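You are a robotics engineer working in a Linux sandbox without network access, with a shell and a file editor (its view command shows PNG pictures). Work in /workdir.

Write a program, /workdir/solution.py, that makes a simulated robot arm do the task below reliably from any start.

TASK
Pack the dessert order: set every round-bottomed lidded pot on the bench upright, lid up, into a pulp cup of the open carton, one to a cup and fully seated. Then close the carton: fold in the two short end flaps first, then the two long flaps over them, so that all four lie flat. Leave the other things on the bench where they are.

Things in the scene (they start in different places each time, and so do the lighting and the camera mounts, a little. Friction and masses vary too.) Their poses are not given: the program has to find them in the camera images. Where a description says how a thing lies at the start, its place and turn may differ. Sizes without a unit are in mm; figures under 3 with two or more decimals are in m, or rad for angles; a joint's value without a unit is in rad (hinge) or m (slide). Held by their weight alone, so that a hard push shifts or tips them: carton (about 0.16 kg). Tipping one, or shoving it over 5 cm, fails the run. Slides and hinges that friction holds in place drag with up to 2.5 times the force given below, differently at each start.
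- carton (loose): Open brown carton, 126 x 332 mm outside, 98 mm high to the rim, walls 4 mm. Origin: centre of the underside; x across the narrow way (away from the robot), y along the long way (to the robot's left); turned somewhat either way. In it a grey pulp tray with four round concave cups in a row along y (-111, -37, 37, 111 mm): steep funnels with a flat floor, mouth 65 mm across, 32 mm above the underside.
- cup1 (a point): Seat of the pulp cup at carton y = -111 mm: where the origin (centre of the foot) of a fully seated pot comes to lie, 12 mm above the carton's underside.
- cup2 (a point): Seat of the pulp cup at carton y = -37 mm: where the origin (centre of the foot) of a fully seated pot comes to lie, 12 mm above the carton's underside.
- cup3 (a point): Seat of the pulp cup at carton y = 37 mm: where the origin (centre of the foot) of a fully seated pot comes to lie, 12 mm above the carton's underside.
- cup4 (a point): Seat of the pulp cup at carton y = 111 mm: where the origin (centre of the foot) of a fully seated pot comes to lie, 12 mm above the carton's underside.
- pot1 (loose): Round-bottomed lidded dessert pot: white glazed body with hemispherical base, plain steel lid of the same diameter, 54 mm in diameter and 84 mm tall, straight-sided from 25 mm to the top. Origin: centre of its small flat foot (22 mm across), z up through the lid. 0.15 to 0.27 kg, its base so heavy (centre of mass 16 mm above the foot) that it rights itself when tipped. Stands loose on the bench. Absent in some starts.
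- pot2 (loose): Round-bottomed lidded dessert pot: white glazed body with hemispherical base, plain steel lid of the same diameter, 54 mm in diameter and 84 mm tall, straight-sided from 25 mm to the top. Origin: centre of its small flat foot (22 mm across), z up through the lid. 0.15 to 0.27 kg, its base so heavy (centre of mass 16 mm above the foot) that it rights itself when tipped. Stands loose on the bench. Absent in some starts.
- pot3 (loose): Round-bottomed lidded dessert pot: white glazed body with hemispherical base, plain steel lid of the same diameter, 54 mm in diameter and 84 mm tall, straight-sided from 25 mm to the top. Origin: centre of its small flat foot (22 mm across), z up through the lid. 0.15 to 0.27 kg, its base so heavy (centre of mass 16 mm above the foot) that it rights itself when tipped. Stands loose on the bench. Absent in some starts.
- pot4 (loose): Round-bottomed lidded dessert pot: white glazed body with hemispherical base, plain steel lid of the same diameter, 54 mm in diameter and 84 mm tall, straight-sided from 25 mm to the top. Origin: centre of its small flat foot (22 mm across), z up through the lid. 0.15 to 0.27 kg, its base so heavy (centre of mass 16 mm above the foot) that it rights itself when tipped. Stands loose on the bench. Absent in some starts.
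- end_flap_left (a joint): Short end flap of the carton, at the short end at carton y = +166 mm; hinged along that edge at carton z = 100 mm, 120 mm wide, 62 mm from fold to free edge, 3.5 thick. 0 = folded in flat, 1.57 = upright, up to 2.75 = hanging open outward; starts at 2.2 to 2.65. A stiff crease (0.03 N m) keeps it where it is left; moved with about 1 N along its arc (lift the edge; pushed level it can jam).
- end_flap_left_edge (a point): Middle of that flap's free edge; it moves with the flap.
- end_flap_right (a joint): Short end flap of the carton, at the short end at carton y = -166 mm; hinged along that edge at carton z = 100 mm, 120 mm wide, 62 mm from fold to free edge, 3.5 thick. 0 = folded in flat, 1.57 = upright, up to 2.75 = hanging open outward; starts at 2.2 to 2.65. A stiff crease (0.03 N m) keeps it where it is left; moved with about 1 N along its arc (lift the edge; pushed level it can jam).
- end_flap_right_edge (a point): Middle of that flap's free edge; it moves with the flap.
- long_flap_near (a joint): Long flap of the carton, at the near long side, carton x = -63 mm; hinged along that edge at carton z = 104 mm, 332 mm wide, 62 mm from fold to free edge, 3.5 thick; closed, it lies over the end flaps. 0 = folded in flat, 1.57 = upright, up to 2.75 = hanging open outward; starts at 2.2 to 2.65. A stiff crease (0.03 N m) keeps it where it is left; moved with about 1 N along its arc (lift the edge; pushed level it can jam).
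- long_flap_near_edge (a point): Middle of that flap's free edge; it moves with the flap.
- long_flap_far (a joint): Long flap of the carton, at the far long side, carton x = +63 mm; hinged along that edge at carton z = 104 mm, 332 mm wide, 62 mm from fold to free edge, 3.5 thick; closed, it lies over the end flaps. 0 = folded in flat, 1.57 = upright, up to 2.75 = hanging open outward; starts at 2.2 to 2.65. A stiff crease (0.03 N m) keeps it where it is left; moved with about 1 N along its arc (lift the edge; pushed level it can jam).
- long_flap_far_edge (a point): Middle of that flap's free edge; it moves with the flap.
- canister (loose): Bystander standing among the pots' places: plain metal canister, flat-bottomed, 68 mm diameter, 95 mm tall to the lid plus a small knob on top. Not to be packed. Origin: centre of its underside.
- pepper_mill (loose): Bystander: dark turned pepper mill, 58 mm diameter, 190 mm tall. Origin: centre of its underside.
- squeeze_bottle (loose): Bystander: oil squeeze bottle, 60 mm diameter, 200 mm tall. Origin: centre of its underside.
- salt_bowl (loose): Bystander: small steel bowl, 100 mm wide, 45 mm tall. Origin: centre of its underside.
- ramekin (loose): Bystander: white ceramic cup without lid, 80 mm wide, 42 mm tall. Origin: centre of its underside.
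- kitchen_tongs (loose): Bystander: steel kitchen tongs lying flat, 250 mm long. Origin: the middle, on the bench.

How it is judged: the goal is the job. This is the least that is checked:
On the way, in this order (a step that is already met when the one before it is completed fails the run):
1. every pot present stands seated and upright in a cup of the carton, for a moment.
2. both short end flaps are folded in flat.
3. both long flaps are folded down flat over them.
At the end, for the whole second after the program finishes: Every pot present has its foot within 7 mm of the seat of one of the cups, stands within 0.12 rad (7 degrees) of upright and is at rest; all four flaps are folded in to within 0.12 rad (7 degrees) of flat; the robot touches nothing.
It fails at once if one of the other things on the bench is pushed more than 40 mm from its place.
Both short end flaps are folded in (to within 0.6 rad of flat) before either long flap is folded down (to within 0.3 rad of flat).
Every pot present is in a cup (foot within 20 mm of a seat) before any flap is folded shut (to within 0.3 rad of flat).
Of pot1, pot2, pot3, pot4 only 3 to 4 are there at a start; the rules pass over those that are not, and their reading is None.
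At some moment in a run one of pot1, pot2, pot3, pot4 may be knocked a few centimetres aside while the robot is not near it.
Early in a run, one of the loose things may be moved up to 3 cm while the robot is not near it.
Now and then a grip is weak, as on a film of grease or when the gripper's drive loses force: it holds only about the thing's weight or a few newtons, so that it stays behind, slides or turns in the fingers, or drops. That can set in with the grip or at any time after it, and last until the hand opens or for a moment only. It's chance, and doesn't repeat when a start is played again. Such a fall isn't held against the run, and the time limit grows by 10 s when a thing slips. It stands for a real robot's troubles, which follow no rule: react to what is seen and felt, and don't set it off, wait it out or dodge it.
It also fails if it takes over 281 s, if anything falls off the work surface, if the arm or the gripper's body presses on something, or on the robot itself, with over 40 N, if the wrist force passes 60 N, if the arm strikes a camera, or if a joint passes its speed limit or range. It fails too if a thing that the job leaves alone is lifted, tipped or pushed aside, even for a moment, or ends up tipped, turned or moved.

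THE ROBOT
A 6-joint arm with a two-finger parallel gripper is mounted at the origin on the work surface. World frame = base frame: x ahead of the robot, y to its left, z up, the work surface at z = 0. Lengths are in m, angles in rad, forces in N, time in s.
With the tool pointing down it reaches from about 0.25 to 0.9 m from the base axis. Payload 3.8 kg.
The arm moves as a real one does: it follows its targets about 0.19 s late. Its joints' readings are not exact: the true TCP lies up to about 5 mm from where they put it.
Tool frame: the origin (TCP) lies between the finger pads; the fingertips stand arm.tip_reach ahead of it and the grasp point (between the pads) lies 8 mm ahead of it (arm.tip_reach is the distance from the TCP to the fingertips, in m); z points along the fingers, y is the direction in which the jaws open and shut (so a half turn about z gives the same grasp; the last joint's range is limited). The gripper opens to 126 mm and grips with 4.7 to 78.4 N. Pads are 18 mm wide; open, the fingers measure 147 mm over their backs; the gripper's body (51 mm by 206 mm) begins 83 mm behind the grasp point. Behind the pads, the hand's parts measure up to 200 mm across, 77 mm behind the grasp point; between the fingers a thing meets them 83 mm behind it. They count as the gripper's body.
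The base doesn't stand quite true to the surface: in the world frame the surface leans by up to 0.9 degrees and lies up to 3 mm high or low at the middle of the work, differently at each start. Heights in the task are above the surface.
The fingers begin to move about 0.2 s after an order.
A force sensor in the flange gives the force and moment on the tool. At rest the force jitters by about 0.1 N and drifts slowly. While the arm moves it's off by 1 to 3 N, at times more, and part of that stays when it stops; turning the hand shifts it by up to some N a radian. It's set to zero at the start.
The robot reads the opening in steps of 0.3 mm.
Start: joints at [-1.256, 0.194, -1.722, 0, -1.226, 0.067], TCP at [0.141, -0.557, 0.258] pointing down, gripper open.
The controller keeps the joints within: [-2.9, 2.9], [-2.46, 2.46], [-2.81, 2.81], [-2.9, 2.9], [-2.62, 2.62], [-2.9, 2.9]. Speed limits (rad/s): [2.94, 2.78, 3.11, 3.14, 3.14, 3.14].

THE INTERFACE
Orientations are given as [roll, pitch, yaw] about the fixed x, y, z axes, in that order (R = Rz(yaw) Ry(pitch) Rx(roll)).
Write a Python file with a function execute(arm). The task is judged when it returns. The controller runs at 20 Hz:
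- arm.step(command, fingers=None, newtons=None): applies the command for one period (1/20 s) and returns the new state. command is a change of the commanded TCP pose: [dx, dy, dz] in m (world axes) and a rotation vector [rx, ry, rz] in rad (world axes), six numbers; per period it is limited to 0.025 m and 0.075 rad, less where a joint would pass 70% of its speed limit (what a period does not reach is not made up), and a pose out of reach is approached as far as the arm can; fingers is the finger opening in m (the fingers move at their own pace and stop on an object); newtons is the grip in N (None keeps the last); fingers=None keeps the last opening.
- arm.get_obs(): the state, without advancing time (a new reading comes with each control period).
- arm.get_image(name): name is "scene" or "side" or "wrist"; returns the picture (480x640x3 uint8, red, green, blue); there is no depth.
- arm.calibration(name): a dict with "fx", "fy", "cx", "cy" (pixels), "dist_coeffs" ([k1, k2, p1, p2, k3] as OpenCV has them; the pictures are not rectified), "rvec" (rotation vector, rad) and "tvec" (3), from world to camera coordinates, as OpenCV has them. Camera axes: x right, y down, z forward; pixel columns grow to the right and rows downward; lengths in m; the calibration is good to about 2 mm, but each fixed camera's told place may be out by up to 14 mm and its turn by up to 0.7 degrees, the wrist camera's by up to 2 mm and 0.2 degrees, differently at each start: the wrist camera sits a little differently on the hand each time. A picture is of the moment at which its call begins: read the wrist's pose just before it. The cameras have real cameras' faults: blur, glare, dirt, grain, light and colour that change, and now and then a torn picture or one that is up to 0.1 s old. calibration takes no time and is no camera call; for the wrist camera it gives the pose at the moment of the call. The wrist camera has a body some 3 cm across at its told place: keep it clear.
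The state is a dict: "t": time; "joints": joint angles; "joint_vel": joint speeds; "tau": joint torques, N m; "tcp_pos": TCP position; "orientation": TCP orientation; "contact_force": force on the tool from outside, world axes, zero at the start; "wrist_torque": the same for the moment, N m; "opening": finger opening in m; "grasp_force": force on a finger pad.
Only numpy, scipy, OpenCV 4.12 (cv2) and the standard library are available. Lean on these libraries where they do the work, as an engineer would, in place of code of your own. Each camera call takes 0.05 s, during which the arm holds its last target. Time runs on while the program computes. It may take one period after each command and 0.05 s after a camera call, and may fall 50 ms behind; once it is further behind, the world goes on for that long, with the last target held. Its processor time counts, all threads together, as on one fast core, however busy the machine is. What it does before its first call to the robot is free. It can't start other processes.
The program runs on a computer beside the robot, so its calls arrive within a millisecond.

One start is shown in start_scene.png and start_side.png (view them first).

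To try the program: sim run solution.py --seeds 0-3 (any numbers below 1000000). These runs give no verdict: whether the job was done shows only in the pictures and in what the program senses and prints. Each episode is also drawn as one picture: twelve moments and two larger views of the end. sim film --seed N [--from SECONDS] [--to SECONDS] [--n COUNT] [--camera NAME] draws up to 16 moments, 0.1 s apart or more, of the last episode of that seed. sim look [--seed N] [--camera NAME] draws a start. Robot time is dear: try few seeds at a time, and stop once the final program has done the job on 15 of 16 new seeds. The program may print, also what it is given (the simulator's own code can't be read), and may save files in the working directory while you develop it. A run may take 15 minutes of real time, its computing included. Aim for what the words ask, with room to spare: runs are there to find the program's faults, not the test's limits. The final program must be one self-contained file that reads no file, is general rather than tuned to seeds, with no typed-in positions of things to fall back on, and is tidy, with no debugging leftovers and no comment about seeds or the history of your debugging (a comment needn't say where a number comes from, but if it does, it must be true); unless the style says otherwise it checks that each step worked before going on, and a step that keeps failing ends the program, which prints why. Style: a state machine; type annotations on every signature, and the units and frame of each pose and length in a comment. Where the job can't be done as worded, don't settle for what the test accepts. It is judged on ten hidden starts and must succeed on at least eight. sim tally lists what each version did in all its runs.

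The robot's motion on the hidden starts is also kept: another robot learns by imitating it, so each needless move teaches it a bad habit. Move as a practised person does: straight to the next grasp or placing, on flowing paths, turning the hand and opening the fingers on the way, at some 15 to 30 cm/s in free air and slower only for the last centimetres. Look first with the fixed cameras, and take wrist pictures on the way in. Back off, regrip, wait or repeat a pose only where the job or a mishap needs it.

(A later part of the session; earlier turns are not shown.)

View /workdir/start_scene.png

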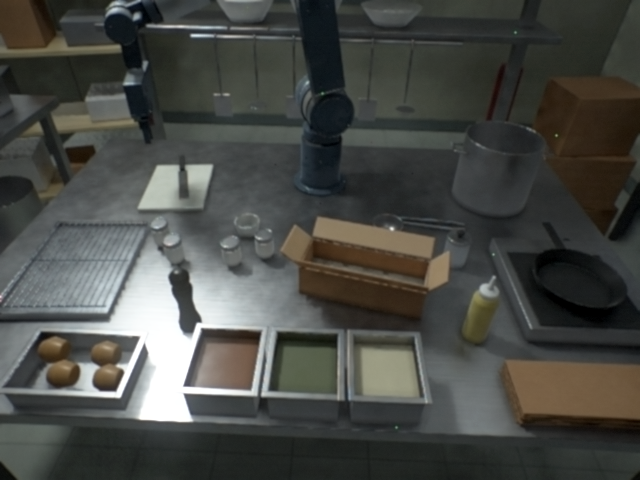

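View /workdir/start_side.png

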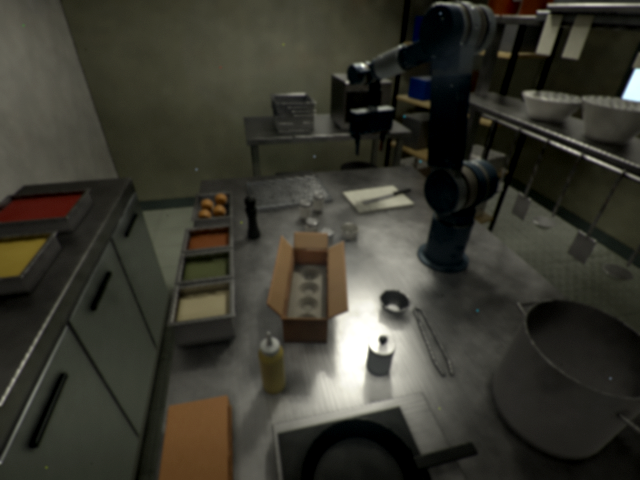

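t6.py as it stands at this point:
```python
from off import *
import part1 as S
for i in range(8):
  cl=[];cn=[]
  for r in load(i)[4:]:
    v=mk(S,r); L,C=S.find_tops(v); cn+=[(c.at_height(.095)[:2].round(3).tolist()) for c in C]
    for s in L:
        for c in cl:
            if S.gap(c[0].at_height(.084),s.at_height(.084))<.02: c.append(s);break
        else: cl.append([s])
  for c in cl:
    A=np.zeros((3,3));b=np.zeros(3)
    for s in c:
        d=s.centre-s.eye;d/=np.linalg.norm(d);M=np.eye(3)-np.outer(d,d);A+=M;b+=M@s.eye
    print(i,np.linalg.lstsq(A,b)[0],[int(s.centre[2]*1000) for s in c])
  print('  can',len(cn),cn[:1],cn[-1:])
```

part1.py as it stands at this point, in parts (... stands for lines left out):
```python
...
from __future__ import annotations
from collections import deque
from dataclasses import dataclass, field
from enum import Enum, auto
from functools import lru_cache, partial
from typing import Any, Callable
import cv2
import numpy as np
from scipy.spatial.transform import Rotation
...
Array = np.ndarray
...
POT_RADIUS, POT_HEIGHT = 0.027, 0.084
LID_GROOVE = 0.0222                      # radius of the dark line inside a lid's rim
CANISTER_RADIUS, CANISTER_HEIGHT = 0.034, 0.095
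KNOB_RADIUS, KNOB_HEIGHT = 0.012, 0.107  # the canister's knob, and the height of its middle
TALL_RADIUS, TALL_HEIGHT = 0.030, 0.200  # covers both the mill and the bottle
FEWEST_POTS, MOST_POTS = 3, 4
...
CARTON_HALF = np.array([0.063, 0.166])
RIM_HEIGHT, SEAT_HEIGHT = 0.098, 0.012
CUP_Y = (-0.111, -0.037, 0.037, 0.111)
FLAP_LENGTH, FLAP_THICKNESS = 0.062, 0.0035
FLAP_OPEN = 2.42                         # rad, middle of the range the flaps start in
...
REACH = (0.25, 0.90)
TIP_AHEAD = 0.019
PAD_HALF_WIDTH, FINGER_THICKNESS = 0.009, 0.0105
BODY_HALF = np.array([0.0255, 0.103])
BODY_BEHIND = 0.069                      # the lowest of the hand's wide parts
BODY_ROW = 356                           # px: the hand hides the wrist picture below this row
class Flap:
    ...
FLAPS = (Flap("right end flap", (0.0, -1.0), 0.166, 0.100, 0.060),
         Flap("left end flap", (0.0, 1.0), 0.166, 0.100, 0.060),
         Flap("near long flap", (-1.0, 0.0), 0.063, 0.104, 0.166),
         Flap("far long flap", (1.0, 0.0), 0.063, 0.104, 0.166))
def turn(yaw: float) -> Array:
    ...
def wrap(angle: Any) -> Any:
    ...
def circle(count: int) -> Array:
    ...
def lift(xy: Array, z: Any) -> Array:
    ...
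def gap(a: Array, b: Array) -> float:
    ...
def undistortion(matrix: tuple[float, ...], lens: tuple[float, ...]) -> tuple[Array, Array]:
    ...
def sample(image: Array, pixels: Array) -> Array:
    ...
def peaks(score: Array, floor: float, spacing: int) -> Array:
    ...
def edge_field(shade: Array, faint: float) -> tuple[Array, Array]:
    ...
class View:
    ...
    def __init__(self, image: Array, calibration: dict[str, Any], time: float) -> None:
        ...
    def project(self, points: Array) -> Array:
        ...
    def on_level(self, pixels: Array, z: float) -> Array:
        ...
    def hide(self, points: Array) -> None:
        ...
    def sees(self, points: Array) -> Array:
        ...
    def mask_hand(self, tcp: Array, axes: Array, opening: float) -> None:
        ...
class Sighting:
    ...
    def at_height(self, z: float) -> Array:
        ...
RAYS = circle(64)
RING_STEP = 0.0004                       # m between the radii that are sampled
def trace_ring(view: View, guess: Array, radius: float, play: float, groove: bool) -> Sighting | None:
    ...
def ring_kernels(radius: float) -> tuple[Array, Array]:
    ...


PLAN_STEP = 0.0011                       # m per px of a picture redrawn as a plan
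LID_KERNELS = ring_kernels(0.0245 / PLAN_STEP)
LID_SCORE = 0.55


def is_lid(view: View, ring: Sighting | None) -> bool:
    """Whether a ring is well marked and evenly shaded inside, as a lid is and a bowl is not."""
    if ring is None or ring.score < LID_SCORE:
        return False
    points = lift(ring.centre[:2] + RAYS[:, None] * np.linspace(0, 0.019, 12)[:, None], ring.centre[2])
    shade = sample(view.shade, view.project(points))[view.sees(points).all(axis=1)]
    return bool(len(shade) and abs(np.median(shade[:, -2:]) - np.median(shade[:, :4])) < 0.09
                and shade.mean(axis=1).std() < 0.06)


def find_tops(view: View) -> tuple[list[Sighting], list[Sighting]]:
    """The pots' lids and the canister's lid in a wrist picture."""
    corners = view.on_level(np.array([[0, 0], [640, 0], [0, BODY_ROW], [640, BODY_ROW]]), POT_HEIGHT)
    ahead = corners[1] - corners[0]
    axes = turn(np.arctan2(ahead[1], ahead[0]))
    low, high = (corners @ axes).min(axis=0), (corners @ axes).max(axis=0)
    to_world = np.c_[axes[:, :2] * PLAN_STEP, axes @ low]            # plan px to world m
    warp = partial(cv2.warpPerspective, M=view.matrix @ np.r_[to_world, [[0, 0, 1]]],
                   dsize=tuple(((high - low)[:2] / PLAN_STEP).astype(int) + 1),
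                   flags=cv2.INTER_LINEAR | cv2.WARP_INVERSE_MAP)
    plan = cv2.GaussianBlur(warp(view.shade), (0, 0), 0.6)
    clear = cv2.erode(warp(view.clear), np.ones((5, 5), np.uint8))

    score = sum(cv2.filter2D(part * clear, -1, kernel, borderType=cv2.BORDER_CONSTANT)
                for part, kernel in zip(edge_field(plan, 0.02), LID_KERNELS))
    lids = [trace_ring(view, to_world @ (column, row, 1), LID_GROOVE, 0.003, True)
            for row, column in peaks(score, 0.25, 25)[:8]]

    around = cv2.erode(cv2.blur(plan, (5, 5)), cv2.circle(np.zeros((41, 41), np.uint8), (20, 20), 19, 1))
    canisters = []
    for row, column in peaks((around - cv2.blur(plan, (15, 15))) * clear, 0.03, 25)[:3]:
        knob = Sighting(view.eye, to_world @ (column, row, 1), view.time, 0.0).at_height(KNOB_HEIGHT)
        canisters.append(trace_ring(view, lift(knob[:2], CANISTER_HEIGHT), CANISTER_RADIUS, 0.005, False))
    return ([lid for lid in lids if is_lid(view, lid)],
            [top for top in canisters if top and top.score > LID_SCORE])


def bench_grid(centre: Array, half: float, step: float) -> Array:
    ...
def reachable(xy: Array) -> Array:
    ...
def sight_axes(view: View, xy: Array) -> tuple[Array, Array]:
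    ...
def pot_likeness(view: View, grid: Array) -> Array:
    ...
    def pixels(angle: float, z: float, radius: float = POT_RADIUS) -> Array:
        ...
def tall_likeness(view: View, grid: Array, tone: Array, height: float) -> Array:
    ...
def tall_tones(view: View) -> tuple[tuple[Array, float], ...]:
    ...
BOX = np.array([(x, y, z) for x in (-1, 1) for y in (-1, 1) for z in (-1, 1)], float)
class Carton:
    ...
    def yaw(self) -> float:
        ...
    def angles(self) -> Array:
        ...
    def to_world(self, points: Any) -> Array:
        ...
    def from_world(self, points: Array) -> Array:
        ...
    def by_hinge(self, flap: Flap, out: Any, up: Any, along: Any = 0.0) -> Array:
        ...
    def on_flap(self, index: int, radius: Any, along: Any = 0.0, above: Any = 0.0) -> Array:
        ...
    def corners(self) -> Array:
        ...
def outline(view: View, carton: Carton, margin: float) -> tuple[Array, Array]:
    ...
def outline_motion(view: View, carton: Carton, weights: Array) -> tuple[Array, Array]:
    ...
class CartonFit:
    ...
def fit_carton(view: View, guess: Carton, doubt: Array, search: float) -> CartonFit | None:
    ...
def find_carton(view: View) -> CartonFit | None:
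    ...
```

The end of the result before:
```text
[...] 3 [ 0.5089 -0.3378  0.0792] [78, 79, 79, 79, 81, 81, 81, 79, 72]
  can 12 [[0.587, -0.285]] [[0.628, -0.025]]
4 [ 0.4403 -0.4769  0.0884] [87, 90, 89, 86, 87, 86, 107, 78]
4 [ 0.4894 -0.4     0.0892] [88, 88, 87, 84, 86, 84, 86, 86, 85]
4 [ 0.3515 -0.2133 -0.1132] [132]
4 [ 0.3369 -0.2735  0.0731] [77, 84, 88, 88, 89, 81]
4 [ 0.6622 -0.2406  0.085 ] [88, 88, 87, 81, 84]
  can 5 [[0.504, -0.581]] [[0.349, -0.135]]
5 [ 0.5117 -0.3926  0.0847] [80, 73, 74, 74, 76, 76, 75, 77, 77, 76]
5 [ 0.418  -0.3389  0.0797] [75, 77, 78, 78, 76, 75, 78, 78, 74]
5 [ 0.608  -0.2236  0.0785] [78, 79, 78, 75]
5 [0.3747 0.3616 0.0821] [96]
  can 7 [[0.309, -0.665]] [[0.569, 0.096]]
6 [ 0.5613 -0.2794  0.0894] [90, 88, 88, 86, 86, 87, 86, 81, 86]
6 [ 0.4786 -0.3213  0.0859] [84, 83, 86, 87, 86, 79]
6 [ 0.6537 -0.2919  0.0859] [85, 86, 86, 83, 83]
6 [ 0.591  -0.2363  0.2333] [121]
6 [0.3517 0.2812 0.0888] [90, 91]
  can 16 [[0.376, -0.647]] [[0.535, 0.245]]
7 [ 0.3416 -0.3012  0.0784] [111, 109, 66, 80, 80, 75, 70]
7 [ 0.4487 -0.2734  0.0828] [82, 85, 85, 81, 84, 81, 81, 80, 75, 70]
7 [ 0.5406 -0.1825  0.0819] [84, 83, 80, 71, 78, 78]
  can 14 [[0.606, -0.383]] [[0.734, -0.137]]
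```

```bash
cd /workdir; python3 - <<'E'
s=open('part1.py').read()
a=s.index("def is_lid(");b=s.index("def find_tops(")
s=s[:a]+'''def shading(view: View, ring: Sighting, radius: float) -> tuple[float, float]:
    """How much lighter a top is at `radius` m than in its middle, and how uneven around."""
    points = lift(ring.centre[:2] + RAYS[:, None] * np.linspace(0, radius, 12)[:, None], ring.centre[2])
    shade = sample(view.shade, view.project(points))[view.sees(points).all(axis=1)]
    if not len(shade):
        return np.nan, np.nan
    return float(np.median(shade[:, -2:]) - np.median(shade[:, :4])), float(shade.mean(axis=1).std())


def is_lid(view: View, ring: Sighting | None) -> bool:
    """Whether a ring is well marked and evenly shaded inside, as a lid is and a bowl is not."""
    if ring is None or ring.score < RING_SCORE:
        return False
    lighter, uneven = shading(view, ring, 0.019)
    return abs(lighter) < 0.09 and uneven < 0.06


def is_canister(view: View, ring: Sighting | None) -> bool:
    """Whether a ring is well marked and has a dark knob in it."""
    return ring is not None and ring.score > RING_SCORE + 0.05 and shading(view, ring, 0.028)[0] > 0.25


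'''+s[b:]
s=s.replace("[top for top in canisters if top and top.score > LID_SCORE]","[top for top in canisters if is_canister(view, top)]").replace("LID_SCORE","RING_SCORE")
open('part1.py','w').write(s)
E
python3 t6.py | grep can
cat > part2.py <<'E'


# ---------------------------------------------------------------- what is where

@dataclass(eq=False)
class Top:
    """A lid followed through the wrist pictures; m, world frame."""
    sightings: deque[Sighting] = field(default_factory=lambda: deque(maxlen=9))
    misses: int = 0                      # pictures in a row that should have shown it and did not
    centre: Array = field(default_factory=lambda: np.zeros(3))
    scatter: float = 1.0                 # of the latest sightings; large while the thing moves

    def add(self, sighting: Sighting) -> None:
        self.sightings.append(sighting)
        self.misses = 0
        z = float(np.median([s.centre[2] for s in self.sightings]))
        latest = np.array([s.at_height(z) for s in self.sightings][-3:])
        self.centre = np.median(latest, axis=0)
        self.scatter = gap(latest[-1], latest[-2]) if len(latest) > 1 else 1.0

    @property
    def confirmed(self) -> bool:
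        return len(self.sightings) >= 2


def follow(tops: list[Top], sightings: list[Sighting], view: View) -> None:
    """Match a picture's sightings to the known tops; forget those that are no longer there."""
    for top in tops:
        top.misses += bool(view.sees(lift(top.centre[:2] + RAYS[::4] * 0.025, top.centre[2])).mean() > 0.9)
    for sighting in sorted(sightings, key=lambda s: -s.score):
        near = [top for top in tops if gap(sighting.at_height(top.centre[2]), top.centre) < 0.045]
        if not near:
            near = [Top()]
            tops.append(near[0])
        top = min(near, key=lambda t: gap(t.centre, sighting.centre))
        if not top.sightings or top.sightings[-1].time < sighting.time:
            top.add(sighting)
    tops[:] = [top for top in tops if top.misses < (4 if top.confirmed else 2)]


def column(xy: Array, radius: float, bottom: float, top: float) -> Array:
    """Points (m, world) whose hull is an upright cylinder."""
    return np.concatenate([lift(xy[:2] + RAYS[::4] * radius, z) for z in (bottom, top)])


class Bench:
    """Everything the cameras have shown; m, world frame."""

    def __init__(self, carton: Carton) -> None:
        self.carton = carton
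        self.poses: deque[Array] = deque(maxlen=3)                   # latest wrist fits of x, y, z, yaw
        self.carton_time = -np.inf                                   # s, of the latest of them
        self.angles: list[deque[float]] = [deque(maxlen=5) for _ in FLAPS]
        self.pots: list[Top] = []
        self.canisters: list[Top] = []
        self.tall: list[deque[Array]] = []                           # places seen of the mill and the bottle
        self.grid = bench_grid(np.array([REACH[1] / 2, 0.0]), 0.72, 0.006)[:, 45:196]
        self.hint = np.zeros(self.grid.shape[:2])                    # how much a place looks like a pot
        self.looks = np.zeros(self.grid.shape[:2], int)              # wrist pictures that showed a place

    def survey(self, views: list[View]) -> None:
        """Take the tall things' places, and hints of pots, from the fixed cameras."""
        slack = np.ones((7, 7), np.uint8)                            # the cameras disagree by a few cm
        for kind in range(len(self.tall), 2):
            maps = [tall_likeness(v, self.grid, *tall_tones(v)[kind]) * reachable(self.grid) for v in views]
            both = sum(cv2.dilate(m, slack) + 0.1 * m for m in maps)
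            self.tall.append(deque([self.grid[np.unravel_index(both.argmax(), both.shape)]], maxlen=7))
        scores, useful = [], []
        for view in views:
            for hull in [*self.carton.corners(), *self.tall_hulls()]:
                view.hide(hull)
            view.clear[cv2.blur(view.shade, (15, 15)) > np.log(262)] = 0     # washed out
            scores.append(cv2.dilate(pot_likeness(view, self.grid), slack))
            useful.append(view.sees(np.stack([lift(self.grid, z) for z in (0.02, 0.07)], axis=-2)).all(axis=-1))
        self.hint = cv2.blur(np.where(useful, scores, np.maximum(scores, HINT_BLIND)).mean(axis=0), (3, 3))
        self.looks[:] = 0

    def tall_places(self) -> list[Array]:
        return [np.median(places, axis=0) for places in self.tall]

    def tall_hulls(self) -> list[Array]:
        return [column(xy, 0.025, 0.0, 0.185) for xy in self.tall_places()]

    def update(self, view: View) -> None:
        """Take in a wrist picture."""
        self.update_carton(view)
        for hull in self.carton.corners()[:4]:
            view.hide(hull)
        for places, xy, tone in zip(self.tall, self.tall_places(), tall_tones(view)):
            if view.sees(lift(xy[None], 0.03))[0]:
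                grid = bench_grid(xy, 0.05, 0.005)
                score = tall_likeness(view, grid, *tone)
                if score.max() > 0.3:
                    places.append(grid[np.unravel_index(score.argmax(), score.shape)])
        lids, canisters = find_tops(view)
        for hull in self.tall_hulls():
            view.hide(hull)
        follow(self.pots, lids, view)
        follow(self.canisters, canisters, view)
        self.looks += view.sees(lift(self.grid[::2, ::2, None] + RAYS[::16] * 0.018, POT_HEIGHT)) \
            .all(axis=-1).repeat(2, 0).repeat(2, 1)[:self.looks.shape[0], :self.looks.shape[1]]

    def update_carton(self, view: View) -> None:
        settled = len(self.poses) == self.poses.maxlen
        doubt = np.array([0.02, 0.02, 0.003 if settled else 0.006, 0.05,
                          *(0.05 if len(seen) > 2 else 0.15 for seen in self.angles)])
        fit = fit_carton(view, self.carton, doubt, 0.05)
        if fit is None or fit.support < 0.8 or fit.spread[:2].max() > 0.003:
            return
        self.poses.append(fit.carton.state[:4])
        self.carton_time = view.time
        self.carton.state[:4] = np.median(self.poses, axis=0)
        for i, seen in enumerate(self.angles):
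            if fit.spread[4 + i] < 0.7 * doubt[4 + i] and self.carton.angles[i] > 0:
                seen.append(fit.carton.angles[i])
                self.carton.angles[i] = np.median(seen)

    def seated_lid(self, cup: int) -> Array:
        """Where the lid of a pot seated in a cup lies; m, world."""
        return self.carton.to_world((0.0, CUP_Y[cup], SEAT_HEIGHT + POT_HEIGHT))

    def in_carton(self, points: Array, margin: float = 0.0) -> Array:
        """Whether world points (... x 3, m) lie over the box, widened by `margin` m."""
        return (np.abs(self.carton.from_world(points)[..., :2]) < CARTON_HALF + margin).all(axis=-1)

    def loose_pots(self) -> list[Top]:
        return [pot for pot in self.pots if pot.confirmed and not self.in_carton(pot.centre)]

    def best_hint(self, least: float, start: Array) -> Array | None:
        """A place (m, world) that may hold a pot and is not yet looked at, favouring those near `start`."""
        waiting = (self.looks < 2) & (self.hint > least) & reachable(self.grid)
        waiting &= ~self.in_carton(lift(self.grid, 0.0), 0.05)
        waiting &= np.linalg.norm(self.grid, axis=-1) < SEARCH_REACH
        for xy in self.tall_places() + [pot.centre[:2] for pot in self.pots if pot.confirmed]:
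            waiting &= np.linalg.norm(self.grid - xy, axis=-1) > 0.07
        worth = self.hint - 0.25 * np.linalg.norm(self.grid - start[:2], axis=-1)
        return self.grid[waiting][worth[waiting].argmax()] if waiting.any() else None

    def obstacles(self, but: Top | None = None, flaps: bool = True) -> Array:
        """Upright cylinders (n x 4: x, y, radius, top; m, world) that the hand must miss."""
        rows = [(*pot.centre[:2], POT_RADIUS, pot.centre[2]) for pot in self.pots
                if pot is not but and pot.confirmed]
        for top in self.canisters:
            rows += [(*top.centre[:2], CANISTER_RADIUS, CANISTER_HEIGHT),
                     (*top.centre[:2], KNOB_RADIUS, KNOB_HEIGHT + KNOB_RADIUS)]
        rows += [(*xy, TALL_RADIUS + (0.02 if len(places) < 3 else 0.0), TALL_HEIGHT)
                 for xy, places in zip(self.tall_places(), self.tall)]
        for i, flap in enumerate(FLAPS if flaps else ()):
            along = np.linspace(-flap.half_width, flap.half_width, round(flap.half_width / 0.007))
            points = self.carton.on_flap(i, np.linspace(0, FLAP_LENGTH, 4)[:, None], along).reshape(-1, 3)
            rows += [(x, y, 0.003, z + 0.002) for x, y, z in points]
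        return np.array(rows)


HINT_BLIND = 0.3                         # the hint of a place that a fixed camera cannot judge
HINT_WORTH_A_LOOK = 0.29
SEARCH_REACH = 0.75                      # m from the base axis


# ---------------------------------------------------------------- clearances

def clearance(obstacles: Array, tcp: Array, yaws: Array, opening: float) -> Array:
    """Least distance (m) from the hand to the obstacles for each yaw; `tcp` in m, world."""
    offset = obstacles[:, :2] - tcp[:2]
    c, s = np.cos(yaws)[:, None], np.sin(yaws)[:, None]
    x, y = np.abs(c * offset[:, 0] + s * offset[:, 1]), np.abs(s * offset[:, 0] - c * offset[:, 1])
    inner = opening / 2
    parts = ((PAD_HALF_WIDTH, inner, inner + FINGER_THICKNESS, -TIP_AHEAD),  # half x, least y, most y, underside
             (0.012, inner, inner + 0.02, 0.025), (0.012, inner, inner + 0.035, 0.05),
             (BODY_HALF[0], 0.0, BODY_HALF[1], BODY_BEHIND))
    gaps = [np.maximum(np.hypot(np.maximum(x - half, 0), np.maximum(np.maximum(least - y, y - most), 0))
                       - obstacles[:, 2], tcp[2] + underside - obstacles[:, 3])
            for half, least, most, underside in parts]
    return np.min(gaps, axis=(0, 2))


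def best_yaw(obstacles: Array, stops: list[Array], opening: float, liked: list[float]) -> tuple[float, float]:
    """The yaw (rad) that keeps the hand clear at all `stops` (TCP; m, world) with least turning.

    `liked` holds the yaws it comes from and goes to. Returns the yaw and its clearance (m).
    """
    bearings = [np.arctan2(stop[1], stop[0]) for stop in stops]
    yaws = np.arange(max(bearings) - WRIST_RANGE, min(bearings) + WRIST_RANGE, 0.05)
    room = np.min([clearance(obstacles, stop, yaws, opening) for stop in stops], axis=0)
    cost = sum((yaws - yaw) ** 2 for yaw in liked) + (np.maximum(0.02 - room, 0) / 0.004) ** 2
    return float(yaws[cost.argmin()]), float(room[cost.argmin()])


def passing_height(obstacles: Array, start: Array, end: Array, width: float) -> float:
    """The highest top (m) within `width` m of the level line from `start` to `end` (world)."""
    line, offset = end[:2] - start[:2], obstacles[:, :2] - start[:2]
    share = np.clip(offset @ line / (line @ line + 1e-9), 0, 1)
    near = np.linalg.norm(offset - share[:, None] * line, axis=1) < width + obstacles[:, 2]
    return float(obstacles[near, 3].max(initial=0.0))


# ---------------------------------------------------------------- the hand

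PERIOD = 0.05                            # s
PICTURE_EVERY = 3                        # commands
WRIST_RANGE = 2.7                        # rad of yaw either way from the arm's bearing
SPEED, CLIMB, TURN_RATE = 0.28, 0.22, 0.95           # m/s level, m/s upright, rad/s
ACCELERATION, TURN_ACCELERATION = 0.8, 3.0           # m/s2, rad/s2


def closing_speed(distance: float, most: float, braking: float) -> float:
    """The speed, signed like `distance`, from which a move eases to rest at its end."""
    ease = braking * 0.1
    return float(np.sign(distance) * min(most, np.sqrt(2 * braking * abs(distance) + ease ** 2) - ease))


class Hand:
    """Moves the downward tool smoothly and takes wrist pictures as it goes; world frame."""

    def __init__(self, arm: Any, on_picture: Callable[[View], None]) -> None:
        self.arm, self.on_picture = arm, on_picture
        self.obs = arm.get_obs()
        self.target = self.tcp.copy()                                # commanded TCP, m
        self.yaw = float(self.obs["orientation"][2])                 # commanded, rad
        self.velocity, self.turn_rate = np.zeros(3), 0.0             # m/s, rad/s
        self.opening = float(self.obs["opening"])                    # commanded, m
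        self.forces: deque[Array] = deque(maxlen=6)                  # latest readings, N
        self.ticks, self.watching = 0, True

    @property
    def tcp(self) -> Array:
        """Measured TCP; m, world."""
        return np.asarray(self.obs["tcp_pos"])

    @property
    def axes(self) -> Array:
        """Measured tool axes as columns, in the world frame."""
        return Rotation.from_euler("xyz", self.obs["orientation"]).as_matrix()

    @property
    def time(self) -> float:
        return float(self.obs["t"])

    def look(self, camera: str) -> View:
        self.obs = self.arm.get_obs()
        calibration = self.arm.calibration(camera)
        view = View(self.arm.get_image(camera), calibration, self.time)
        if camera == "wrist":
            view.mask_hand(self.tcp, self.axes, self.obs["opening"])
        return view

    def drive(self, velocity: Array, turn_rate: float = 0.0) -> None:
        """One command, changing speed gently toward `velocity` (m/s, world) and `turn_rate` (rad/s)."""
        self.ticks += 1
        phase = self.ticks % PICTURE_EVERY
        # A picture holds the target for a period, which the commands either side of it make up.
        dt = PERIOD * (1.5 if self.watching and phase < 2 else 1.0)
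        change = velocity - self.velocity
        self.velocity += change * min(1.0, 1.3 * ACCELERATION * dt / (np.linalg.norm(change) + 1e-9))
        self.turn_rate += np.clip(turn_rate - self.turn_rate, -TURN_ACCELERATION * dt, TURN_ACCELERATION * dt)
        move = self.velocity * dt
        move *= min(1.0, 0.0245 / (np.linalg.norm(move) + 1e-9))
        self.target += move
        self.yaw += self.turn_rate * dt
        self.obs = self.arm.step([*move, 0.0, 0.0, self.turn_rate * dt], fingers=self.opening, newtons=GRIP)
        self.forces.append(np.asarray(self.obs["contact_force"]))
        if self.watching and phase == 0:
            self.on_picture(self.look("wrist"))

    def steer(self, goal: Array, yaw: float, level: float = SPEED, upright: float = CLIMB) -> None:
        """One command toward a TCP (m, world) and yaw (rad), within the speeds given (m/s)."""
        way, distance = goal - self.target, gap(goal, self.target)
        speed = closing_speed(distance, level, 0.7 * ACCELERATION)
        self.drive(lift(way[:2] * speed / (distance + 1e-9), closing_speed(way[2], upright, 0.7 * ACCELERATION)),
                   closing_speed(yaw - self.yaw, TURN_RATE * min(1.0, 4 * level / SPEED), 0.7 * TURN_ACCELERATION))

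    def fly(self, goal: Array, yaw: float, obstacles: Array, hang: float, width: float) -> float:
        """One command on an arch that ends straight down at `goal` (TCP; m, world); returns the m left.

        What is moved hangs `hang` m below the TCP and spreads `width` m around it.
        """
        distance, twist = gap(goal, self.target), abs(yaw - self.yaw)
        astray = distance + 0.1 * twist
        safe = passing_height(obstacles, self.target, goal, width) + hang + 0.02
        safe = max(safe, goal[2])
        height = goal[2] + (safe - goal[2]) * np.clip(astray / 0.006 - 0.5, 0, 1) + min(0.04, 0.5 * astray)
        headway = 1.0 if astray < 0.012 else np.clip((self.target[2] - safe + 0.04) / 0.04, 0, 1)
        self.steer(lift(goal[:2], height), yaw, SPEED * headway)
        return astray + abs(goal[2] - self.target[2])

    def hold(self, seconds: float) -> None:
        end = self.time + seconds
        while self.time < end:
            self.drive(np.zeros(3))

    def touch_down(self, lowest: float, newtons: float) -> bool:
        """Creep down until something pushes back with `newtons`, but not below `lowest` (m, world)."""
        self.watching = False
        idle: list[float] = []
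        touched = False
        while not touched and self.tcp[2] > lowest:
            self.drive(np.array([0.0, 0.0, -CREEP]))
            idle.append(self.forces[-1][2])
            touched = idle[-1] - np.median(idle[:8]) > newtons
        self.velocity[:] = 0
        back = self.tcp[2] - self.target[2] - 0.0003
        self.obs = self.arm.step([0.0, 0.0, back, 0.0, 0.0, 0.0])
        self.target[2] += back
        self.watching = True
        return touched


# ---------------------------------------------------------------- the job

GRIP, OPEN = 40.0, 0.076                 # N; m of opening to pass a pot
CREEP = 0.018                            # m/s toward a contact
LID_ABOVE_TCP = 0.003                    # m, in a good grasp
FOOT_BELOW_TCP = POT_HEIGHT - LID_ABOVE_TCP
LOOK_HEIGHT = 0.30                       # m, of the TCP while it looks for pots
TIME_LIMIT = 270.0                       # s


class State(Enum):
    CHOOSE = auto()
    SEARCH = auto()
    APPROACH = auto()
    GRASP = auto()
    CARRY = auto()
    SEAT = auto()
    FOLD = auto()
    CHECK = auto()
    DONE = auto()


class GiveUp(Exception):
    """The job cannot be finished; the message says why."""


class Packer:
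    """The state machine: each state's method acts, checks the outcome and names the next state."""

    def __init__(self, arm: Any) -> None:
        self.hand = Hand(arm, self.see)
        views = [self.hand.look("scene"), self.hand.look("side")]
        fit = max(filter(None, map(find_carton, views)), key=lambda f: f.support, default=None)
        if fit is None:
            raise GiveUp("no carton in the fixed cameras' pictures")
        self.bench = Bench(fit.carton)
        self.bench.survey(views)
        self.pot: Top | None = None                                  # the one being fetched
        self.cup = 0
        self.filled: set[int] = set()
        self.holding = False
        self.held: deque[Array] = deque(maxlen=3)                    # the held lid; m, tool frame
        self.folded: list[int] = []
        self.failures: dict[str, int] = {}

    def run(self) -> None:
        state = State.CHOOSE
        while state is not State.DONE:
            if self.hand.time > TIME_LIMIT:
                raise GiveUp("out of time")
            state = getattr(self, state.name.lower())()

    def failed(self, what: str, allowed: int = 4) -> None:
        """Note a step that did not work; give up when it keeps failing."""
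        self.failures[what] = self.failures.get(what, 0) + 1
        print(f"{self.hand.time:.1f} s: {what}")
        if self.failures[what] > allowed:
            raise GiveUp(f"{what}, {self.failures[what]} times")

    def see(self, view: View) -> None:
        """Take in a wrist picture: first the pot in the hand, then the bench behind it."""
        if self.holding:
            tcp, axes = self.hand.tcp, self.hand.axes
            expected = tcp + axes @ self.held_lid()
            ring = trace_ring(view, expected, LID_GROOVE, 0.005, True)
            if ring and ring.score > RING_SCORE:
                self.held.append((ring.centre - tcp) @ axes)
            view.hide(column(expected, POT_RADIUS + 0.004, expected[2] - POT_HEIGHT, expected[2]))
        self.bench.update(view)

    def held_lid(self) -> Array:
        """The centre of the held pot's lid; m, tool frame."""
        return np.median(self.held, axis=0) if self.held else np.array([0.0, 0.0, -LID_ABOVE_TCP])

    def across_yaw(self) -> float:
        """The yaw (rad) nearest the present one with the jaws across the carton."""
        across = self.bench.carton.yaw + np.pi / 2
        return self.hand.yaw + wrap(2 * (across - self.hand.yaw)) / 2

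    def grasp_plan(self, pot: Top) -> tuple[Array, float, float]:
        """TCP (m, world), yaw (rad) and clearance (m) of the best grasp of a pot."""
        tcp = pot.centre - (0, 0, LID_ABOVE_TCP)
        return tcp, *best_yaw(self.bench.obstacles(but=pot), [tcp], OPEN, [self.hand.yaw, self.across_yaw()])

    def next_pot(self) -> Top | None:
        """The known loose pot that is nearest, unless it is hemmed in."""
        def effort(pot: Top) -> float:
            _, yaw, room = self.grasp_plan(pot)
            return gap(pot.centre, self.hand.target) + 0.1 * abs(yaw - self.hand.yaw) + 20 * max(0.012 - room, 0)
        return min(self.bench.loose_pots(), key=effort, default=None)

    def next_place_to_look(self) -> Array | None:
        """Where (m, world) a further pot may stand; any unseen place while too few are found."""
        least = HINT_WORTH_A_LOOK if len(self.filled) >= FEWEST_POTS else -np.inf
        return self.bench.best_hint(least, self.hand.target)

    def choose(self) -> State:
        if len(self.filled) < MOST_POTS:
            self.pot = self.next_pot()
            if self.pot:
                return State.APPROACH
            if self.next_place_to_look() is not None:
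                return State.SEARCH
            if len(self.filled) < FEWEST_POTS:
                raise GiveUp(f"only {len(self.filled)} pots found")
        return State.FOLD if len(self.folded) < len(FLAPS) else State.CHECK

    def search(self) -> State:
        """Head for a hinted place until the wrist camera has shown it, or any pot."""
        hand, bench = self.hand, self.bench
        place = self.next_place_to_look()
        around = np.linalg.norm(bench.grid - place, axis=-1) < 0.015
        yaw = float(np.clip(hand.yaw, *(np.arctan2(place[1], place[0]) + np.array([-1, 1]) * WRIST_RANGE)))
        deadline = hand.time + 6.0
        while not bench.loose_pots() and bench.looks[around].min() < 3 and hand.time < deadline:
            hand.fly(lift(place, LOOK_HEIGHT), yaw, bench.obstacles(), TIP_AHEAD, 0.06)
        if not bench.loose_pots():
            bench.looks[around] += 2
        return State.CHOOSE

    def approach(self) -> State:
        """Bring the open fingers down around the pot, steering by the latest pictures."""
        hand, bench, pot = self.hand, self.bench, self.pot
        hand.opening = OPEN
        goal, yaw, room = self.grasp_plan(pot)
        deadline = hand.time + 12.0
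        while pot in bench.pots and hand.time < deadline:
            obstacles = bench.obstacles(but=pot)
            above = hand.target[2] - TIP_AHEAD - pot.centre[2]
            if above > 0.01:
                goal = pot.centre - (0, 0, LID_ABOVE_TCP)
                if clearance(obstacles, goal, np.array([yaw]), OPEN)[0] < min(room, 0.02) - 0.004:
                    goal, yaw, room = self.grasp_plan(pot)
            sure = pot.scatter < 0.003 and hand.time - pot.sightings[-1].time < 0.7 or above <= 0.01
            stop = goal if sure else goal + (0, 0, 0.075)
            if hand.fly(stop, yaw, bench.obstacles(), TIP_AHEAD, OPEN / 2 + 0.015) < 0.002 and sure:
                return State.GRASP
        self.failed("the pot was not where it had been seen")
        if pot in bench.pots:
            bench.pots.remove(pot)
        return State.CHOOSE

    def grasp(self) -> State:
        """Close on the pot, and check the width and the force."""
        hand = self.hand
        hand.opening = 0.03
        deadline = hand.time + 1.5
        while hand.obs["grasp_force"] < 0.5 * GRIP and hand.time < deadline:
            hand.drive(np.zeros(3))
        self.bench.pots.remove(self.pot)
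        if abs(hand.obs["opening"] - 2 * POT_RADIUS) > 0.005:
            self.failed("the fingers closed on no pot")
            hand.opening = OPEN
            hand.hold(0.5)
            return State.CHOOSE
        self.holding = True
        self.held.clear()
        free = [cup for cup in range(len(CUP_Y)) if cup not in self.filled]
        self.cup = min(free, key=lambda cup: gap(self.bench.seated_lid(cup), hand.target))
        return State.CARRY

    def carry(self) -> State:
        """Take the pot to just above its seat, steering by the carton in the wrist pictures."""
        hand, bench = self.hand, self.bench
        across = self.across_yaw()
        seat = bench.seated_lid(self.cup)
        bearing = np.arctan2(seat[1], seat[0])
        yaw = float(np.clip(np.clip(hand.yaw, across - 0.3, across + 0.3), bearing - WRIST_RANGE, bearing + WRIST_RANGE))
        while True:
            if hand.obs["opening"] < 2 * POT_RADIUS - 0.008:
                self.failed("the pot was dropped")
                self.holding = False
                hand.opening = OPEN
                return State.CHOOSE
            goal = bench.seated_lid(self.cup) - turn(yaw) @ (self.held_lid() * (1, -1, -1)) + (0, 0, 0.010)
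            if hand.fly(goal, yaw, bench.obstacles(), FOOT_BELOW_TCP, POT_RADIUS + 0.025) < 0.002:
                return State.SEAT

    def seat(self) -> State:
        """Lower the pot until the cup carries it, let go and rise."""
        hand, bench = self.hand, self.bench
        hand.touch_down(hand.target[2] - 0.022, 3.0)
        hand.opening = OPEN
        deadline = hand.time + 1.5
        while hand.obs["opening"] < 2 * POT_RADIUS + 0.004 and hand.time < deadline:
            hand.drive(np.zeros(3))
        self.holding = False
        self.filled.add(self.cup)
        above = hand.target + (0, 0, 0.12)
        while hand.target[2] < above[2] - 0.07:
            hand.steer(above, hand.yaw)
        return State.CHOOSE

    def fold_path(self, index: int, along: float, yaw: float) -> Array:
        """TCP points (m, world) that lift a flap by its edge, turn it over and lay it almost flat."""
        carton, flap = self.bench.carton, FLAPS[index]
        push = turn(carton.yaw - yaw)[:2, :2] @ flap.outward
        stand_off = np.abs(push) @ (PAD_HALF_WIDTH, FINGER_THICKNESS) + FLAP_THICKNESS / 2
        start = carton.angles[index]
        angle = np.r_[np.arange(start, np.pi / 2, -0.08), np.arange(min(start, np.pi / 2), 0.22, -0.08), 0.22]
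        rising = angle > np.pi / 2
        radius = np.interp(angle, (0.0, np.pi / 2), (0.042, FLAP_LENGTH - 0.014))
        depth = np.interp(angle, (np.pi / 2, 2.65), (0.014, 0.018))
        out = stand_off - np.cos(angle) * np.where(rising, FLAP_LENGTH, radius)
        up = np.where(rising, FLAP_LENGTH * np.sin(angle) - depth,
                      radius * np.sin(angle) + FLAP_THICKNESS / 2 * np.cos(angle))
        out, up = np.r_[out[0] + 0.012, out], np.r_[up[0] - 0.004, up]
        return carton.by_hinge(flap, out, up + TIP_AHEAD, along)

    def fold(self) -> State:
        """Fold the nearest flap whose turn it is, with the closed fingers."""
        hand, bench = self.hand, self.bench
        waiting = [i for i in (0, 1) if i not in self.folded] or [i for i in (2, 3) if i not in self.folded]
        index = min(waiting, key=lambda i: gap(bench.carton.on_flap(i, FLAP_LENGTH), hand.target))
        hand.opening = 0.0
        plans = []
        for along in (0.0, -0.035, 0.035):
            path = self.fold_path(index, along, hand.yaw)
            yaw, room = best_yaw(bench.obstacles(flaps=False), list(path[:12:3]), 0.0, [hand.yaw])
            plans.append((abs(yaw - hand.yaw) + 10 * abs(along) + 200 * max(0.015 - room, 0), along, yaw))
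        _, along, yaw = min(plans)
        while hand.fly(self.fold_path(index, along, yaw)[0], yaw, bench.obstacles(), TIP_AHEAD, 0.035) > 0.003:
            pass
        path = self.fold_path(index, along, yaw)
        hand.watching = False
        for point in path[1:]:
            while np.linalg.norm(point - hand.target) > 0.004:
                way = point - hand.target
                left = np.linalg.norm(path[-1] - hand.target)
                hand.drive(way / np.linalg.norm(way) * min(0.10, CREEP + 3 * left))
        flat = bench.carton.state[2] + FLAPS[index].height + FLAP_THICKNESS / 2 + TIP_AHEAD
        hand.touch_down(flat - 0.008, 4.0)
        bench.carton.angles[index] = 0.0
        self.folded.append(index)
        return State.CHOOSE

    def check(self) -> State:
        hand = self.hand
        above = hand.target + (0, 0, 0.13)
        while hand.tcp[2] < above[2] - 0.003:
            hand.steer(above, hand.yaw)
        return State.DONE


def execute(arm: Any) -> None:
    """Do the job with `arm`; print why if it cannot be done."""
    try:
        Packer(arm).run()
    except GiveUp as reason:
        print(f"Stopped: {reason}.")
E
cat > dbg.py <<'E'

import pickle as _pk
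class _Arm:
    def __init__(s,a): s.a=a; s.log=[]; s.pics=[]; s.ev=[]; s.p=None
    def get_obs(s): return s.a.get_obs()
    def calibration(s,n): s.c=s.a.calibration(n); return s.c
    def get_image(s,n):
        o=s.a.get_obs(); im=s.a.get_image(n); p=s.p
        s.pics.append(dict(name=n,obs=o,cal=s.c,img=im,tag=s.ev[-1][1] if s.ev else '',carton=p.bench.carton.state.copy() if p else None,holding=p.holding if p else False,held=p.held_lid() if p else None,pots=[(t.centre.copy(),len(t.sightings)) for t in p.bench.pots] if p else [])); return im
    def step(s,c,**k):
        o=s.a.step(c,**k); s.log.append((o,s.p.hand.target.copy(),s.ev[-1][1] if s.ev else '')); return o
def execute(arm):
    np.set_printoptions(precision=4,suppress=True,linewidth=170)
    A=_Arm(arm)
    def hook(n):
        f=getattr(Packer,n)
        def g(self,*a):
            A.ev.append((self.hand.time,n)); r=f(self,*a); b=self.bench; h=self.hand
            x=''
            if n=='approach': x=f'pot {self.pot.centre} n={len(self.pot.sightings)} cartonframe {b.carton.from_world(self.pot.centre)[:2]}'
            if n=='carry': x=f'cup {self.cup} held {self.held_lid()} {len(self.held)} carton {b.carton.state} age {h.time-b.carton_time:.1f}'
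            if n in('seat','check'): x=' '.join(f'{((b.carton.from_world(p.centre)-(0,min(CUP_Y,key=lambda y:abs(y-b.carton.from_world(p.centre)[1])),.096))*1000).round(1)}' for p in b.pots if b.in_carton(p.centre))
            if n not in('choose','grasp'): print(f'{h.time:5.1f} {n:8s} {h.tcp.round(3)} {h.yaw:.2f} {x}')
            return r
        setattr(Packer,n,g)
    for st in State:
        if st is not State.DONE: hook(st.name.lower())
    td=Hand.touch_down
    def tdw(self,lo,n,*a):
        k=len(A.log); r=td(self,lo,n,*a); print(f'      touch {r} z-lowest {(self.tcp[2]-lo)*1000:.1f}mm', (self.forces[-1]-A.log[k+2][0]['contact_force']).round(1) if len(A.log)>k+2 else ''); return r
    Hand.touch_down=tdw
    try:
        A.p=Packer(A); A.p.run(); print('DONE',A.p.hand.time)
    except GiveUp as e: print('GIVEUP',e)
    finally:
        key=int(abs(A.pics[0]['cal']['tvec'][0])*1e7); print('key',key)
        _pk.dump((A.pics,A.log,A.ev,A.p.bench.hint if A.p else None,A.p.bench.looks if A.p else None),open(f'data/r_{key}.pkl','wb'))
E
cat > go.sh <<'E'
#!/bin/bash
cd /workdir; cat part1.py part2.py > solution.py; cat solution.py dbg.py ${2:-/dev/null} > dev.py
sim run dev.py --seeds $1 > last.log 2>&1
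python3 - <<'P'
import re,os
s=None
for l in open('last.log'):
    m=re.match(r'seed (\d+):',l)
    if m: s=m.group(1)
    m=re.match(r'\s+key (\d+)',l)
    if m: os.replace(f'data/r_{m.group(1)}.pkl',f'data/sr{s}.pkl')
P
cat last.log
E
chmod +x go.sh; ./go.sh 0
```

```text
  can 5 [[0.611, -0.216]] [[0.612, 0.307]]
  can 10 [[0.449, -0.277]] [[0.446, -0.277]]
  can 0 [] []
  can 8 [[0.587, -0.285]] [[0.584, -0.286]]
  can 0 [] []
  can 5 [[0.395, -0.243]] [[0.392, -0.233]]
  can 10 [[0.402, -0.394]] [[0.398, -0.394]]
  can 9 [[0.606, -0.383]] [[0.604, -0.384]]
seed 0: stopped at 0.10 s: the program stopped with an error, or used up its computing time (0.1 s)
  peaks (forces smoothed over 0.04 s; joint_speed as a share of its limit): {'wrist_N': 0.06, 'joint_speed': 0.0}
  printed:
    Traceback (most recent call last):
      File "/workdir/dev.py", line 1080, in execute
        A.p=Packer(A); A.p.run(); print('DONE',A.p.hand.time)
            ~~~~~~^^^
      File "/workdir/dev.py", line 834, in __init__
        self.bench.survey(views)
        ~~~~~~~~~~~~~~~~~^^^^^^^
      File "/workdir/dev.py", line 555, in survey
        maps = [tall_likeness(v, self.grid, *tall_tones(v)[kind]) * reachable(self.grid) for v in views]
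                ~~~~~~~~~~~~~^^^^^^^^^^^^^^^^^^^^^^^^^^^^^^^^^^^^
      File "/workdir/dev.py", line 333, in tall_likeness
        seen = sample(view.clear, inside) * sample(view.clear, outside) > 0.99
               ~~~~~~^^^^^^^^^^^^^^^^^^^^
      File "/workdir/dev.py", line 103, in sample
        return cv2.remap(image, grid, None, cv2.INTER_LINEAR).reshape(pixels.shape[:-1])
               ~~~~~~~~~^^^^^^^^^^^^^^^^^^^^^^^^^^^^^^^^^^^^^
    cv2.error: OpenCV(4.12.0) /io/opencv/modules/imgproc/src/imgwarp.cpp:1713: error: (-215:Assertion failed) dst.cols < SHRT_MAX && dst.rows < SHRT_MAX && src.cols < SHRT_MAX && src.rows < SHRT_MAX in function 'remap'
    
    key 130385
1 run
```

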